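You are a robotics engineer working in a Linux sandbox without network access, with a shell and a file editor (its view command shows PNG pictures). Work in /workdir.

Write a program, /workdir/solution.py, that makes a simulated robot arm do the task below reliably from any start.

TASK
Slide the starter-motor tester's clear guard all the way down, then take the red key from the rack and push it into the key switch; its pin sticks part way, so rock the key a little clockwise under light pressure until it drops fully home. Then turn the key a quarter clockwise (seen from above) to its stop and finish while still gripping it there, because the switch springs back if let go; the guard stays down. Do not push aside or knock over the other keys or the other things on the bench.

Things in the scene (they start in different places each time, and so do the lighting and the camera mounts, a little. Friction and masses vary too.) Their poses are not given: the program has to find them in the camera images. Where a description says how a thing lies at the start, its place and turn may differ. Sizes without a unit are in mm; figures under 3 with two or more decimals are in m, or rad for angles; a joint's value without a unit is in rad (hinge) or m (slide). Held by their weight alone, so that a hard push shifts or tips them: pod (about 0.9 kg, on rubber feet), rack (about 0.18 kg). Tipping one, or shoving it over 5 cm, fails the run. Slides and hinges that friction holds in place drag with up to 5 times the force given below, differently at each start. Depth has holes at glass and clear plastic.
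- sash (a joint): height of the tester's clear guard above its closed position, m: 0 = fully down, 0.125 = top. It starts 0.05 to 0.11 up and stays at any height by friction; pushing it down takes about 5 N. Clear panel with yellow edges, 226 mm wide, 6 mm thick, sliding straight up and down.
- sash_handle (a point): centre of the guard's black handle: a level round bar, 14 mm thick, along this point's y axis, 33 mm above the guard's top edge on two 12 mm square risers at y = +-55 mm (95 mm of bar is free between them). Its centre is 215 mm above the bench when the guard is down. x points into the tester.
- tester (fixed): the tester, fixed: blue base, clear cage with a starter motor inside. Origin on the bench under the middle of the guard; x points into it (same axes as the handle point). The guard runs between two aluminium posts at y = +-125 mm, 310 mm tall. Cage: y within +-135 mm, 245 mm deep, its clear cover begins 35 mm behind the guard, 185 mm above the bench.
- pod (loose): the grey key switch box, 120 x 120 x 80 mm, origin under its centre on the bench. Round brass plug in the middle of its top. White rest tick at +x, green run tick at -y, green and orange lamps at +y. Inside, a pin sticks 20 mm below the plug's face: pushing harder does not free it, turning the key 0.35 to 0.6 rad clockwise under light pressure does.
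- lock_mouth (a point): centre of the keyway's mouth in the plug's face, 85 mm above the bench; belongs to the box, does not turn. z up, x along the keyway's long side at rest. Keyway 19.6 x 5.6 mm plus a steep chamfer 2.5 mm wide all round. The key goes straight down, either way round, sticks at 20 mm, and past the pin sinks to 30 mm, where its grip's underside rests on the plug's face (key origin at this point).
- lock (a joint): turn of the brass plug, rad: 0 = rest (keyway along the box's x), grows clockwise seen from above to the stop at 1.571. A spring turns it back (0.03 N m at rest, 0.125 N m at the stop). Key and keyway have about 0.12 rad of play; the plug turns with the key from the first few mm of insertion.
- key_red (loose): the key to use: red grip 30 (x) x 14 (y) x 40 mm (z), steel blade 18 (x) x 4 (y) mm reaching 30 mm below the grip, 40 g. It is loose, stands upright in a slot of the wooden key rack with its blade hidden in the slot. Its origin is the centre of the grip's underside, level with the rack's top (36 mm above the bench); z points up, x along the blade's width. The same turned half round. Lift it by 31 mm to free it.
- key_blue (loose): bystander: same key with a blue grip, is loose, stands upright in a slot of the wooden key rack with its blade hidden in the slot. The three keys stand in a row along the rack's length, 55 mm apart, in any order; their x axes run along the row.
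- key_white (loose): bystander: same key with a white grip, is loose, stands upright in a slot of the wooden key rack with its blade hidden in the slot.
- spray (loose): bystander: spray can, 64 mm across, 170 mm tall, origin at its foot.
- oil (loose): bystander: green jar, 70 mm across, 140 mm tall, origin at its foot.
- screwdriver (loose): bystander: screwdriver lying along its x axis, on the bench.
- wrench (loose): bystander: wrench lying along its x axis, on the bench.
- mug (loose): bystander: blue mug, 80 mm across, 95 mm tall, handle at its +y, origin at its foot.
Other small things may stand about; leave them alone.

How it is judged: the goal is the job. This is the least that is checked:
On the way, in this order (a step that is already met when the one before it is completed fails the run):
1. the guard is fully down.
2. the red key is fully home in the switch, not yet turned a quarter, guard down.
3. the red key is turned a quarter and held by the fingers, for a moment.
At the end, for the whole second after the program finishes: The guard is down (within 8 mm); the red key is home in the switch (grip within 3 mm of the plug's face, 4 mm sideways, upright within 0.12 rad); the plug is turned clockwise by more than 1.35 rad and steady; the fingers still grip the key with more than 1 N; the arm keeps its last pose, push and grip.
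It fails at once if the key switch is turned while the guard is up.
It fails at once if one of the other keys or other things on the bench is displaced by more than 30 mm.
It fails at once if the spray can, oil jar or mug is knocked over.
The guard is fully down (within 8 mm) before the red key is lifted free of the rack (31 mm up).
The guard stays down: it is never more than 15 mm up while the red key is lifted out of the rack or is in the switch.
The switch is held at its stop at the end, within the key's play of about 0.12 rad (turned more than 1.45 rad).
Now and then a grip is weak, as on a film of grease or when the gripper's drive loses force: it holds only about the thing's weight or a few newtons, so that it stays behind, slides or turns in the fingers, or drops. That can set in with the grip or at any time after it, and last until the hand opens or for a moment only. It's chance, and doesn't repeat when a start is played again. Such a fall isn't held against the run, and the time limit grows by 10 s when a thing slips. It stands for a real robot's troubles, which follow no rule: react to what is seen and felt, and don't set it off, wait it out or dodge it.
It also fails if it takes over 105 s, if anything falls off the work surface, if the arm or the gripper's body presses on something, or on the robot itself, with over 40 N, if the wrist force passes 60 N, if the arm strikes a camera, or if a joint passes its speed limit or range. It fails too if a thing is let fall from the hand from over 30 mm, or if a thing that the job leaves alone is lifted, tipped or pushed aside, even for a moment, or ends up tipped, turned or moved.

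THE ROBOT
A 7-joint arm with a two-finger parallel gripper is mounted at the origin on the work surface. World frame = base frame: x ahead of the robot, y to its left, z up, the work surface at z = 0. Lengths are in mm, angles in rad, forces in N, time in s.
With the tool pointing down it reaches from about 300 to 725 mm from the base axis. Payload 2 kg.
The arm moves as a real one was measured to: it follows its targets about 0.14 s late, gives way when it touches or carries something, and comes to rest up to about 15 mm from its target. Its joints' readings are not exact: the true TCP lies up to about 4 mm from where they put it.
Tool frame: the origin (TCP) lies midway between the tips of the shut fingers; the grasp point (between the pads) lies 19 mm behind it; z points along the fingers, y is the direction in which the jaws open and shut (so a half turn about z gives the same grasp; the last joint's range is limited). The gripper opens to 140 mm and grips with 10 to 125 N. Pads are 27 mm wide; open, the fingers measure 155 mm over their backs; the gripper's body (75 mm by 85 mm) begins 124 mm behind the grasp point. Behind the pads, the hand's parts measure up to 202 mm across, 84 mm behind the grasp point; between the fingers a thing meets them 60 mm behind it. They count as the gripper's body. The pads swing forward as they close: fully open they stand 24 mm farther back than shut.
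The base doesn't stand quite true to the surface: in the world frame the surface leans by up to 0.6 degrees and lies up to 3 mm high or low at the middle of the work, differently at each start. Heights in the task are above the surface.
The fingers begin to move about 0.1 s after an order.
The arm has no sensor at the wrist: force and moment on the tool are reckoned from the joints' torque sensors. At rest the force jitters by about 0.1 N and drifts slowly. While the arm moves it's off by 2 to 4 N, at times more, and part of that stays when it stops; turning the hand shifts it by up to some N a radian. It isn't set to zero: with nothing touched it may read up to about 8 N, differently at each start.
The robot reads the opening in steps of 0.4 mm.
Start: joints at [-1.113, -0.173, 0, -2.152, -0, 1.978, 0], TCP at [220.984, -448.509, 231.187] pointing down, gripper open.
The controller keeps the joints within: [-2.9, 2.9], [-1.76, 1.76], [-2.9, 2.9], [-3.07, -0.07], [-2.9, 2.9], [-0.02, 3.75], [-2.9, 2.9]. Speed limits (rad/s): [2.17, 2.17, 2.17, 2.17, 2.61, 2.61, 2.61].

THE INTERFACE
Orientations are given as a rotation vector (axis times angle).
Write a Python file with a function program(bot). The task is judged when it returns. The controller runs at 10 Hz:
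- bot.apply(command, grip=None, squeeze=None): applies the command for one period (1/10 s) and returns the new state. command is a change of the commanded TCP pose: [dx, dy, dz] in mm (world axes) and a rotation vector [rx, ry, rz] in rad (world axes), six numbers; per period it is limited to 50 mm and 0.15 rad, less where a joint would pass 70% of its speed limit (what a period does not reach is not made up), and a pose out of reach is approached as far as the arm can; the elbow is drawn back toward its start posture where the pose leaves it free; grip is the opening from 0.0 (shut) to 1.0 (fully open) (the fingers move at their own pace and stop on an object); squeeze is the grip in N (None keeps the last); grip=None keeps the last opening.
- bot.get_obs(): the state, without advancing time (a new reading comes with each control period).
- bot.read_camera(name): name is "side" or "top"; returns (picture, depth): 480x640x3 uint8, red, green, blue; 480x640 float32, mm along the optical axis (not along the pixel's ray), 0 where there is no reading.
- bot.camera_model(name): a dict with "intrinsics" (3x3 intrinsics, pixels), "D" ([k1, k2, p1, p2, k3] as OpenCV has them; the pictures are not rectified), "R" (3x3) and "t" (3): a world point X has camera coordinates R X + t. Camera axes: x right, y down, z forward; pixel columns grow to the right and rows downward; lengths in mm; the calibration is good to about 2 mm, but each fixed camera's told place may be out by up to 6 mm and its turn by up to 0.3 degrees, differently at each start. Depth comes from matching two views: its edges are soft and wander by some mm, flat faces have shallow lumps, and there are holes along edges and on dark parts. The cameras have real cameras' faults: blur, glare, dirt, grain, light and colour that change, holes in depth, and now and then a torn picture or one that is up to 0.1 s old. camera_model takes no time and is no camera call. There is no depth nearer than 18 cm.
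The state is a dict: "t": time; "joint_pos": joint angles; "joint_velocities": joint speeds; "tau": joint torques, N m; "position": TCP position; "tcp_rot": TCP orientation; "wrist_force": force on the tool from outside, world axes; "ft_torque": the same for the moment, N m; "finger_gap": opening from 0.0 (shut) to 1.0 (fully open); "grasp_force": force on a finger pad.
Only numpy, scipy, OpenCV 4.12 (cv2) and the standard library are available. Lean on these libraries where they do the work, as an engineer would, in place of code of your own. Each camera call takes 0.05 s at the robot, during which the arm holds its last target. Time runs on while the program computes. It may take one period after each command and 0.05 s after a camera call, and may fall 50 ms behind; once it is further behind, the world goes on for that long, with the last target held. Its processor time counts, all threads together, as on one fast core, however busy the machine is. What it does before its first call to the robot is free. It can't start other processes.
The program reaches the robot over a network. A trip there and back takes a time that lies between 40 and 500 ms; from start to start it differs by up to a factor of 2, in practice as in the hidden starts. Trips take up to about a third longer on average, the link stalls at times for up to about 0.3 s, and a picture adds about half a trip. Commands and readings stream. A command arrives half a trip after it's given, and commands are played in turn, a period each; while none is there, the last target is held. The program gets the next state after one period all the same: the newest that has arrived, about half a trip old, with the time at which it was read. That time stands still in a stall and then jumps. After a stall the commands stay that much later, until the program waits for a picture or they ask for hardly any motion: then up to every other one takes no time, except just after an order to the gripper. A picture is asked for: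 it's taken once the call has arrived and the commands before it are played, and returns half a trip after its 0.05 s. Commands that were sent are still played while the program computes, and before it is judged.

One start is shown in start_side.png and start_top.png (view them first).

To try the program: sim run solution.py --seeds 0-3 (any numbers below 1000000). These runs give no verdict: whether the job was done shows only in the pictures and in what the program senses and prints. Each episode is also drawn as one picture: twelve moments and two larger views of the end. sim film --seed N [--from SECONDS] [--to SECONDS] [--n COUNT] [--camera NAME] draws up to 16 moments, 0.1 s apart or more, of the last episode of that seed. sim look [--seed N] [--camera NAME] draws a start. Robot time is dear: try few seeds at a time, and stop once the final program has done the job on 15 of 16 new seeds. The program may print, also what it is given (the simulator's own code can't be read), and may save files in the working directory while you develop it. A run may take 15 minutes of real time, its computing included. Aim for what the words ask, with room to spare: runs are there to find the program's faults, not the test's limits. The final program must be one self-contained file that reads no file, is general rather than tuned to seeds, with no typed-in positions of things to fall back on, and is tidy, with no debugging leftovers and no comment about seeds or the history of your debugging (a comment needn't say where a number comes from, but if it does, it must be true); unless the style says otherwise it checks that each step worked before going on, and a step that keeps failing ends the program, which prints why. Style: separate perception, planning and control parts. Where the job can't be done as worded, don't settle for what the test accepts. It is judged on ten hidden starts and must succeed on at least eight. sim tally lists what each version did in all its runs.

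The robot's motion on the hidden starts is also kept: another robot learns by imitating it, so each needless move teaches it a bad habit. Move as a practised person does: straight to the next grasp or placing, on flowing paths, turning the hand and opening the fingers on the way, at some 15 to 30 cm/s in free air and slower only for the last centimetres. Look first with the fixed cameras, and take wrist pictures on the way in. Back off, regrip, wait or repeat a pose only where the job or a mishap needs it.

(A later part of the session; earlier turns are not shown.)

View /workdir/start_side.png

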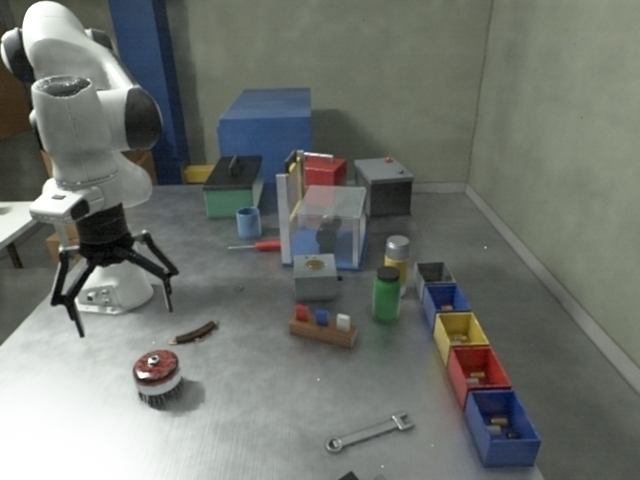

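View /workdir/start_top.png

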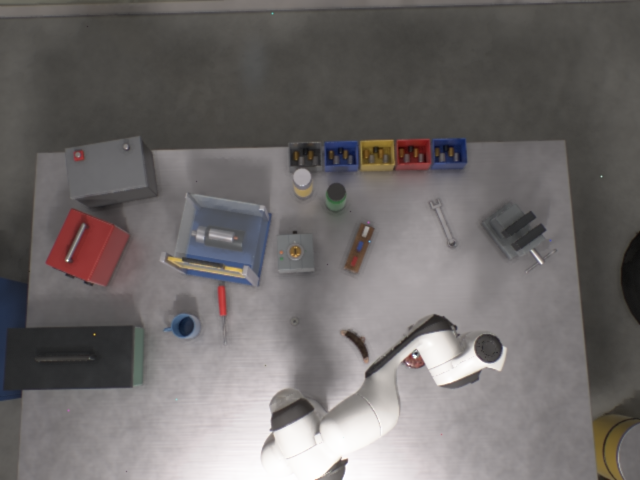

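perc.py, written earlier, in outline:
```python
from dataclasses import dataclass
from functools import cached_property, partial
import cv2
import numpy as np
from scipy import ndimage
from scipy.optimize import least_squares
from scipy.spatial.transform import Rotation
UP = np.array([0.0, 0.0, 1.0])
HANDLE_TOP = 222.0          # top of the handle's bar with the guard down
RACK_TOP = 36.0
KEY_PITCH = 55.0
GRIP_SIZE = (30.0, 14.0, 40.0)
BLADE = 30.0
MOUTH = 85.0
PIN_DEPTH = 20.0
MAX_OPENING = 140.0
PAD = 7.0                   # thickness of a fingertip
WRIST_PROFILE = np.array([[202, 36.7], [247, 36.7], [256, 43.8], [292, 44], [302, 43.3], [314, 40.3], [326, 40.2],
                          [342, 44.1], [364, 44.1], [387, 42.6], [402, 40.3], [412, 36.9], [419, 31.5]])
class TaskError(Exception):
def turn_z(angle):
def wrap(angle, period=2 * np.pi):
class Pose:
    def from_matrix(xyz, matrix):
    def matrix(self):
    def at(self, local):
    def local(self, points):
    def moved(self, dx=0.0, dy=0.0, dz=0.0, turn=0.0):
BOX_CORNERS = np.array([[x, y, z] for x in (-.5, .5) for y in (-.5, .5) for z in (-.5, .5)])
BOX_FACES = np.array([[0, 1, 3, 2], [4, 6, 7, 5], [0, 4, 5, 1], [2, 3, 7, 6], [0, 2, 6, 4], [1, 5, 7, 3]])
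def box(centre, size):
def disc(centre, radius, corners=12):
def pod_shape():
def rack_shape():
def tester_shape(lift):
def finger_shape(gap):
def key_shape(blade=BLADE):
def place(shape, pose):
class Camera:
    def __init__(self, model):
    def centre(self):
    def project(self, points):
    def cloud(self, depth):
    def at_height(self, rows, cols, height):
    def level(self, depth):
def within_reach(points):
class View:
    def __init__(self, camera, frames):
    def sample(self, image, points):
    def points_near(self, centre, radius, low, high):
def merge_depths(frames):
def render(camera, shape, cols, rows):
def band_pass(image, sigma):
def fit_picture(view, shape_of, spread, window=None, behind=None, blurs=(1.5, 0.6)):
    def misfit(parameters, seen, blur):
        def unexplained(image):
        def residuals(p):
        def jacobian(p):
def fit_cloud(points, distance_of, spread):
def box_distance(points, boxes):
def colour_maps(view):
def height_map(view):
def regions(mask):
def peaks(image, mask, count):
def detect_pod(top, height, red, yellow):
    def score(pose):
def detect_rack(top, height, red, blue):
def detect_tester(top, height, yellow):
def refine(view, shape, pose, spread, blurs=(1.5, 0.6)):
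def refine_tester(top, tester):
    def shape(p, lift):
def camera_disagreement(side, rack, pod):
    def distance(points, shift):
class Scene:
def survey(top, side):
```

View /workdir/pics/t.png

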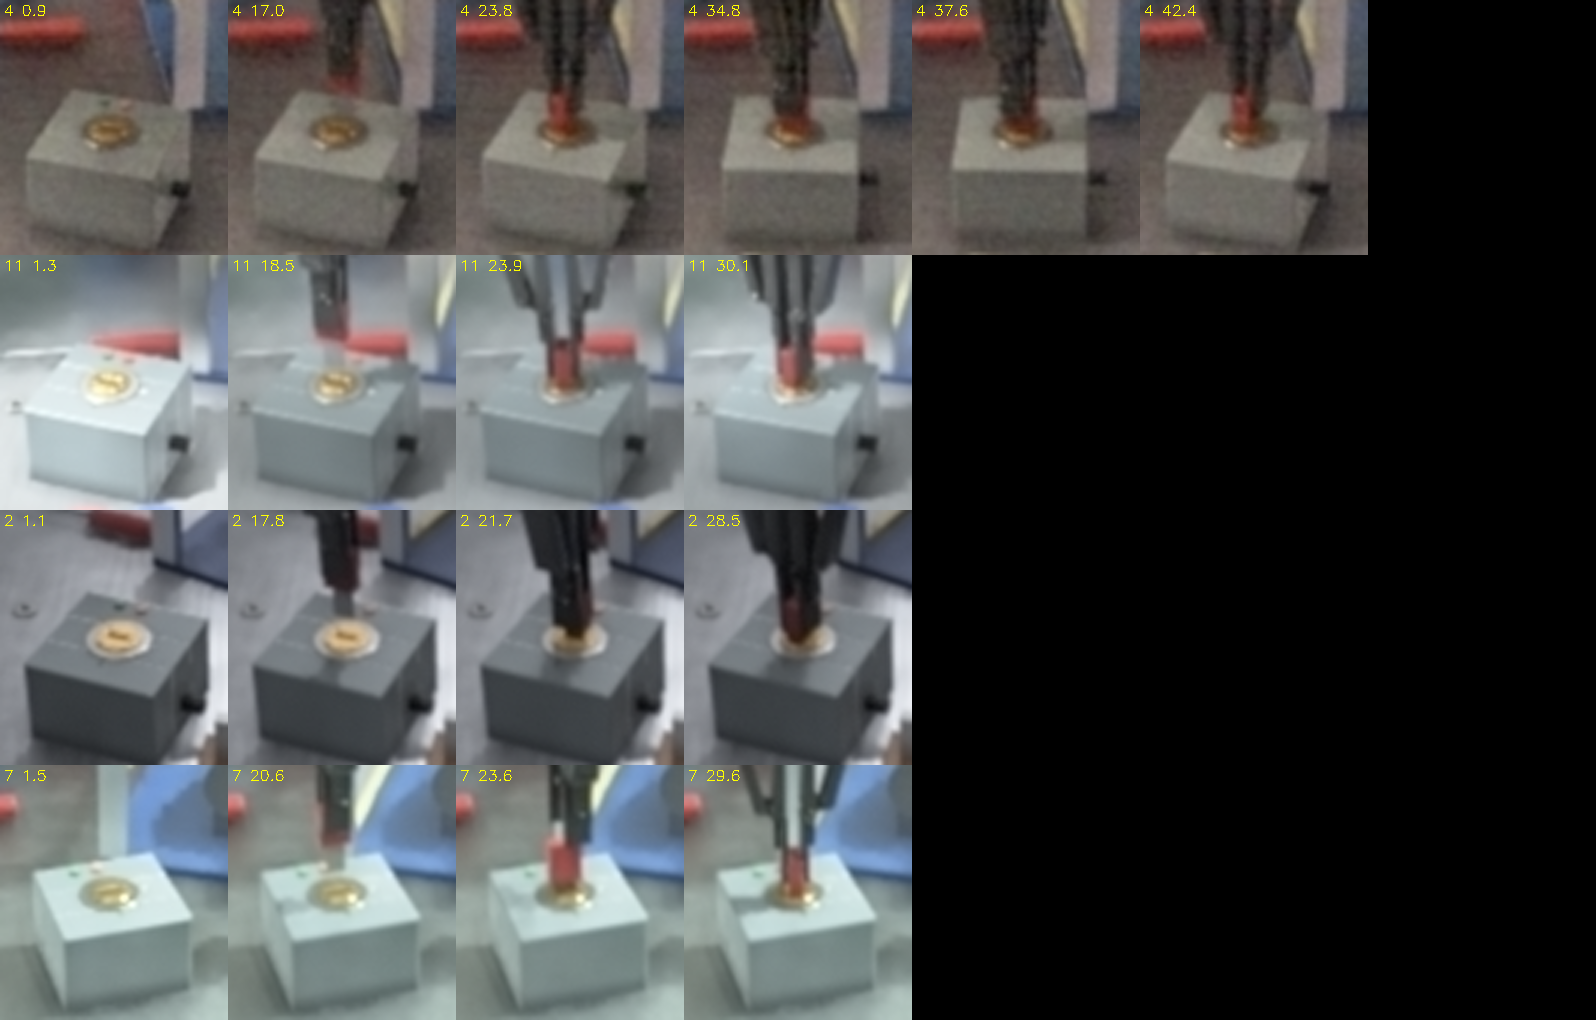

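```bash
cd /workdir && cat > t5.py <<'E'
import pickle,glob,numpy as np,cv2
from perc import *
for s in (2,3,4,5,6,7,8,9,10,11,110):
    d=pickle.load(open(f'data/run{s}.pkl','rb'))
    H=[Pose.from_matrix(A['R']@o['position']+A['t'],A['R']@Rotation.from_rotvec(o['tcp_rot']).as_matrix()@np.diag([1,-1,-1.])) for c,g,o,A in d['log']]
    ay=np.array([l[3]['aim'][5] for l in d['log']]); z=np.array([h.xyz[2] for h in H]); y=np.array([h.yaw for h in H])
    i=[k for k in range(140,len(z)-1) if z[k]<125 and abs(ay[k+1]-ay[k]+0.08)<1e-4][0]
    print(s,' '.join('%.2f:%.1f'%(ay[i]-y[k],z[i]-z[k]) for k in range(i+5,min(i+20,len(z)))))
T=[]
for s in (2,7,9):
    d=pickle.load(open(f'data/run{s}.pkl','rb')); S=[f[0].astype(np.float32) for n,f,*_ in d['pics'] if n=='side']
    a=(S[0]+S[1])/2; b=S[-1]*a.mean()/S[-1].mean()
    T.append(np.hstack([a[180:,200:,::-1],np.clip(128+3*cv2.GaussianBlur(b-a,(0,0),.8),0,255)[180:,200:,::-1]]))
cv2.imwrite('pics/t.png',cv2.resize(np.vstack(T),None,fx=1.5,fy=1.5).astype(np.uint8))
E
python t5.py
```

View /workdir/pics/t.png

```text
2 0.05:0.2 0.12:0.3 0.19:0.4 0.26:0.8 0.29:1.4 0.33:4.7 0.36:7.2 0.38:8.2 0.41:8.6 0.41:8.6 0.45:10.2 0.50:10.2 0.57:10.2 0.65:10.2 0.78:10.2
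3 0.11:0.3 0.19:0.3 0.26:0.5 0.30:1.0 0.33:3.5 0.36:6.8 0.39:8.7 0.41:9.8 0.44:9.8 0.49:9.8 0.55:9.8 0.63:9.8 0.75:9.9 0.86:9.9 0.95:9.9
4 0.13:0.3 0.20:0.4 0.26:0.4 0.31:0.6 0.33:0.7 0.36:1.6 0.38:2.4 0.41:3.5 0.43:4.0 0.46:4.6 0.49:5.5 0.51:6.6 0.54:7.5 0.56:8.2 0.59:8.6
5 0.07:0.2 0.14:0.3 0.21:0.3 0.26:0.6 0.30:1.7 0.34:5.4 0.36:8.2 0.38:9.3 0.41:9.6 0.44:9.7 0.46:9.7 0.52:9.7 0.60:9.7 0.70:9.7 0.81:9.8
6 0.04:0.2 0.10:0.3 0.18:0.4 0.25:0.6 0.29:1.0 0.32:3.0 0.35:7.4 0.38:9.8 0.41:9.8 0.43:9.8 0.46:9.8 0.49:9.8 0.53:9.8 0.64:9.8 0.73:9.8
7 0.01:0.0 0.09:0.2 0.16:0.3 0.22:0.6 0.26:0.9 0.29:1.2 0.32:5.2 0.34:7.6 0.36:8.4 0.40:9.7 0.42:10.0 0.44:10.0 0.49:10.0 0.55:10.0 0.64:10.0
8 0.05:0.2 0.12:0.3 0.18:0.4 0.25:0.7 0.29:1.8 0.32:5.4 0.35:9.2 0.38:9.7 0.40:9.7 0.42:9.7 0.45:9.8 0.49:9.8 0.57:9.8 0.67:9.8 0.73:9.8
9 0.09:0.2 0.16:0.3 0.23:0.5 0.29:1.1 0.31:3.6 0.34:7.4 0.37:9.7 0.40:9.7 0.42:9.7 0.46:9.7 0.52:9.7 0.59:9.7 0.71:9.7 0.82:9.7 0.92:9.7
10 0.06:0.2 0.11:0.3 0.19:0.3 0.26:0.5 0.30:0.9 0.33:2.6 0.36:5.7 0.38:7.7 0.41:8.9 0.44:9.6 0.46:9.6 0.49:9.7 0.52:9.7 0.61:9.7 0.69:9.7
11 0.05:0.3 0.09:0.3 0.19:0.4 0.24:0.6 0.30:1.3 0.33:4.2 0.36:8.5 0.39:9.8 0.41:9.8 0.43:9.8 0.46:9.8 0.51:9.8 0.57:9.8 0.67:9.8 0.73:9.8
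110 0.09:0.2 0.16:0.3 0.23:0.5 0.28:1.0 0.31:2.2 0.35:8.1 0.37:9.8 0.40:9.7 0.43:9.7 0.47:9.7 0.52:9.7 0.60:9.7 0.70:9.8 0.81:9.8 0.89:9.8
```

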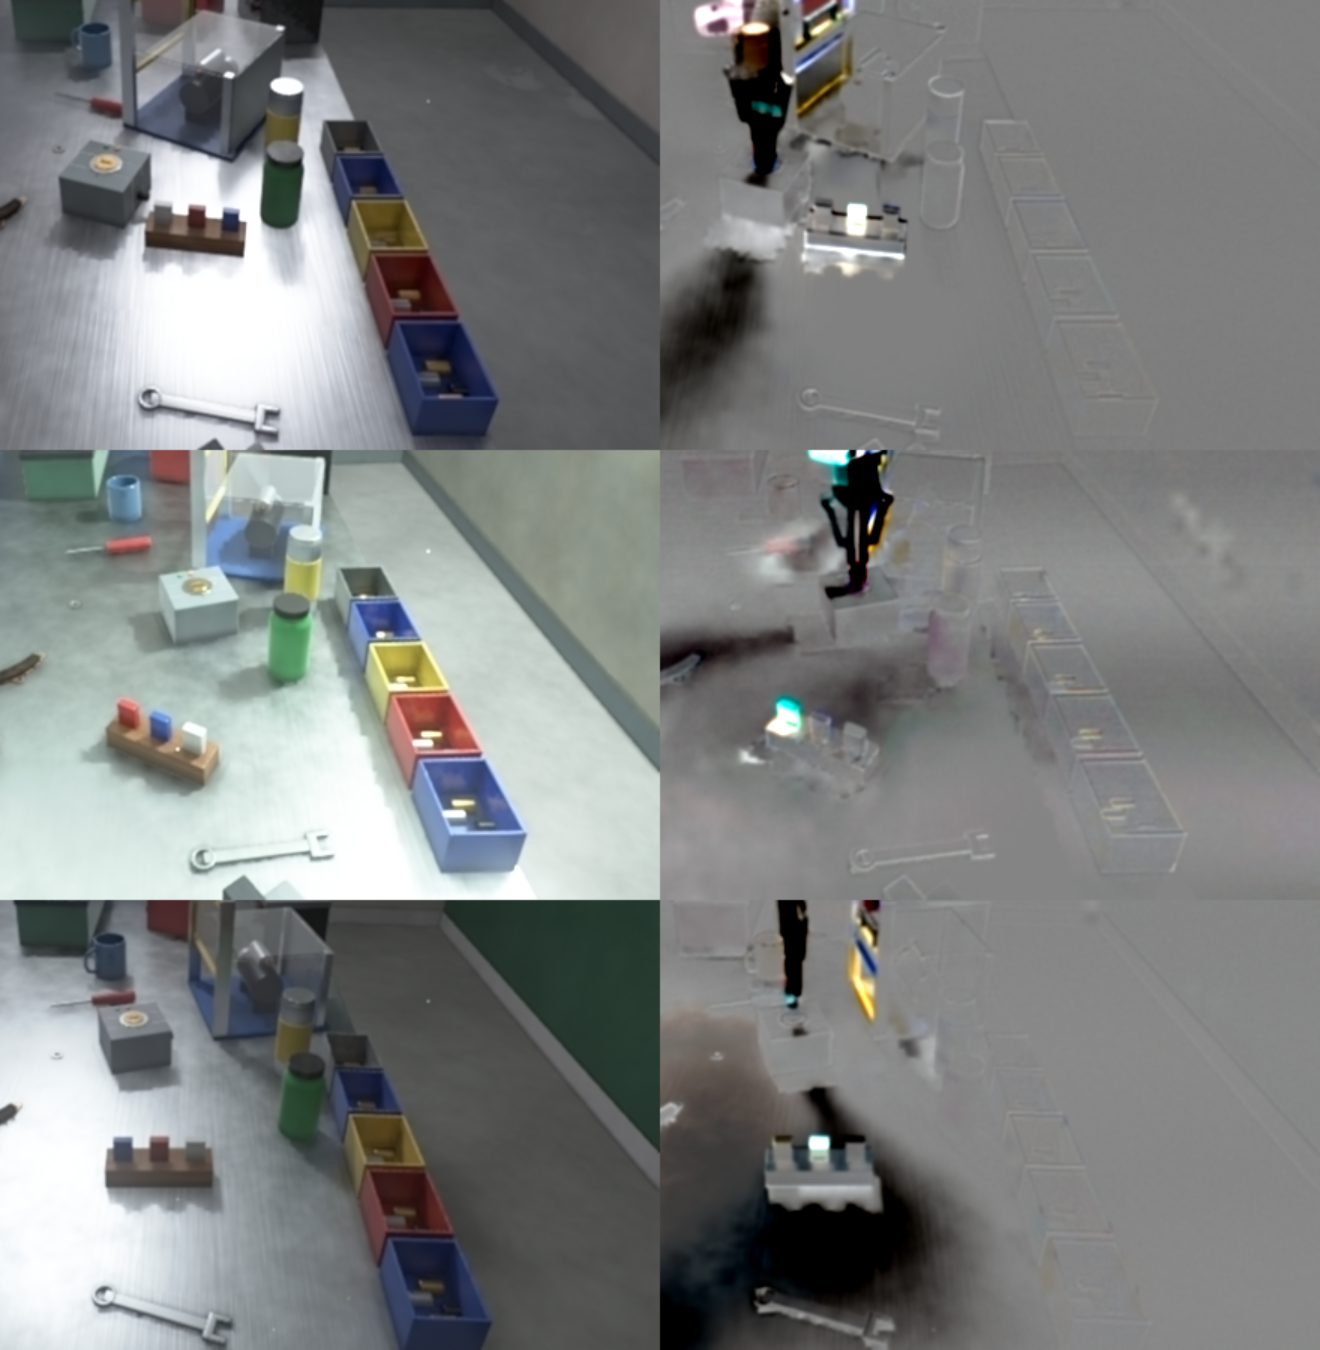

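```bash
cd /workdir && cat > t6.py <<'E'
import pickle,numpy as np
from perc import *
np.set_printoptions(precision=1,suppress=True,linewidth=250)
for s in (2,3,4,5,6,7,8,9,10,11,110):
    d=pickle.load(open(f'data/run{s}.pkl','rb')); L=d['log']
    H=[Pose.from_matrix(A['R']@o['position']+A['t'],A['R']@Rotation.from_rotvec(o['tcp_rot']).as_matrix()@np.diag([1,-1,-1.])) for c,g,o,A in L]
    i=[k for k in range(90,len(L)) if L[k][1] is not None and abs(L[k][1]*140-26)<.1][0]
    j=[k for k in range(i,len(L)) if H[k].xyz[2]>H[i].xyz[2]+32][0]
    print(s,' '.join('(%.1f %.1f %.0f g%.0f y%.0f)'%(*H[i+3].local(H[k].xyz),L[k][2]['finger_gap']*140,1e3*(H[k].yaw-H[i+3].yaw)) for k in list(range(i,j-6,3))+list(range(j-5,j+1))))
E
python t6.py
```

```text
2 (-0.2 -0.4 1 g40 y-0) (0.0 0.0 0 g27 y0) (0.3 -0.3 -0 g11 y0) (0.4 0.7 -0 g11 y1) (0.4 0.7 -0 g11 y3) (0.6 0.5 0 g11 y4) (1.5 0.2 3 g11 y4) (1.5 0.1 10 g11 y5) (1.4 0.1 24 g11 y7) (1.9 0.3 42 g11 y8)
3 (-0.3 -0.6 3 g40 y-1) (0.0 0.0 0 g26 y0) (0.5 -0.4 0 g11 y-1) (0.7 0.2 0 g14 y-1) (1.0 0.1 0 g14 y-1) (1.8 -0.0 5 g14 y-1) (2.5 0.2 14 g14 y-1) (3.5 0.6 30 g14 y-2) (4.4 1.2 48 g7 y-1)
4 (-0.6 -1.5 2 g40 y-1) (0.0 0.0 0 g26 y0) (0.9 -0.1 0 g11 y-1) (1.6 0.4 1 g11 y-1) (2.9 0.4 3 g11 y-1) (3.7 0.4 8 g11 y-1) (4.4 0.4 16 g11 y-1) (5.2 0.5 33 g11 y-1) (6.8 1.0 53 g11 y0)
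5 (-0.1 -0.5 1 g40 y-0) (0.0 0.0 0 g34 y0) (0.7 -0.0 0 g11 y-1) (0.6 0.0 0 g11 y-1) (0.7 0.1 0 g11 y-2) (1.2 0.2 1 g11 y-2) (1.5 0.2 2 g11 y-2) (1.6 0.7 18 g11 y-2) (1.8 1.1 33 g11 y-3) (2.8 1.8 54 g11 y-2)
6 (-0.7 -0.8 3 g40 y-0) (0.0 0.0 0 g27 y0) (0.9 0.2 0 g11 y-0) (1.0 0.2 0 g11 y-2) (1.0 0.2 0 g11 y-1) (1.0 0.2 0 g11 y2) (1.3 0.1 1 g11 y3) (1.8 -0.1 5 g11 y4) (1.8 -0.0 16 g11 y6) (1.9 -0.1 29 g11 y8) (3.0 0.0 50 g11 y9)
7 (-0.3 -0.8 1 g40 y0) (0.0 0.0 0 g40 y0) (0.3 0.6 0 g11 y-1) (0.7 0.6 0 g11 y-2) (0.7 0.6 -0 g11 y-3) (0.7 0.6 0 g11 y-2) (0.9 0.8 0 g11 y-1) (1.5 0.8 2 g11 y0) (1.6 1.1 10 g11 y3) (1.7 1.2 22 g11 y4) (2.3 1.5 41 g11 y6)
8 (-0.2 -0.6 2 g40 y-0) (0.0 0.0 0 g28 y0) (0.6 0.1 0 g11 y-1) (0.6 0.4 -0 g13 y-1) (0.6 0.5 -0 g13 y-2) (0.8 0.5 0 g13 y-2) (1.6 0.8 2 g13 y-1) (1.8 1.1 6 g13 y-1) (2.4 1.4 23 g13 y-2) (3.0 1.5 39 g13 y-2)
9 (-0.5 -0.6 2 g40 y0) (0.0 0.0 0 g24 y0) (0.4 -0.2 -0 g11 y-1) (0.4 -0.2 -0 g11 y-2) (0.5 -0.2 0 g11 y-1) (1.4 0.4 1 g11 y0) (1.9 0.5 5 g11 y2) (1.8 0.6 15 g11 y3) (1.7 0.5 30 g11 y4) (2.6 0.6 49 g11 y5)
10 (-0.3 -0.1 1 g40 y-0) (0.0 0.0 0 g39 y0) (0.6 -0.2 1 g11 y-0) (0.6 -0.0 0 g11 y-0) (0.5 -0.0 0 g11 y-1) (0.6 -0.0 0 g11 y-1) (1.2 -0.2 2 g11 y-1) (1.5 -0.3 7 g11 y-1) (1.4 -0.2 18 g11 y-1) (1.2 -0.0 31 g11 y-1) (1.8 -0.0 48 g11 y-1)
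11 (-0.2 -0.3 1 g40 y-0) (0.0 0.0 0 g40 y0) (0.1 0.1 -0 g14 y-0) (0.6 -0.3 0 g11 y-1) (0.6 -0.3 0 g11 y-1) (0.6 -0.3 0 g11 y-2) (0.7 -0.3 0 g11 y-2) (1.2 -0.3 1 g11 y-1) (1.6 0.0 7 g11 y-1) (1.6 0.0 13 g11 y-1) (2.1 -0.1 37 g11 y-2)
110 (-0.7 -0.5 3 g40 y-0) (0.0 0.0 0 g28 y0) (0.7 -0.0 0 g11 y-0) (0.7 -0.0 0 g11 y-1) (0.7 -0.0 0 g11 y-1) (1.0 0.1 1 g11 y-1) (1.9 -0.1 3 g11 y-1) (2.0 -0.4 9 g11 y0) (1.9 -0.5 17 g11 y1) (2.0 -0.7 36 g11 y1)
```

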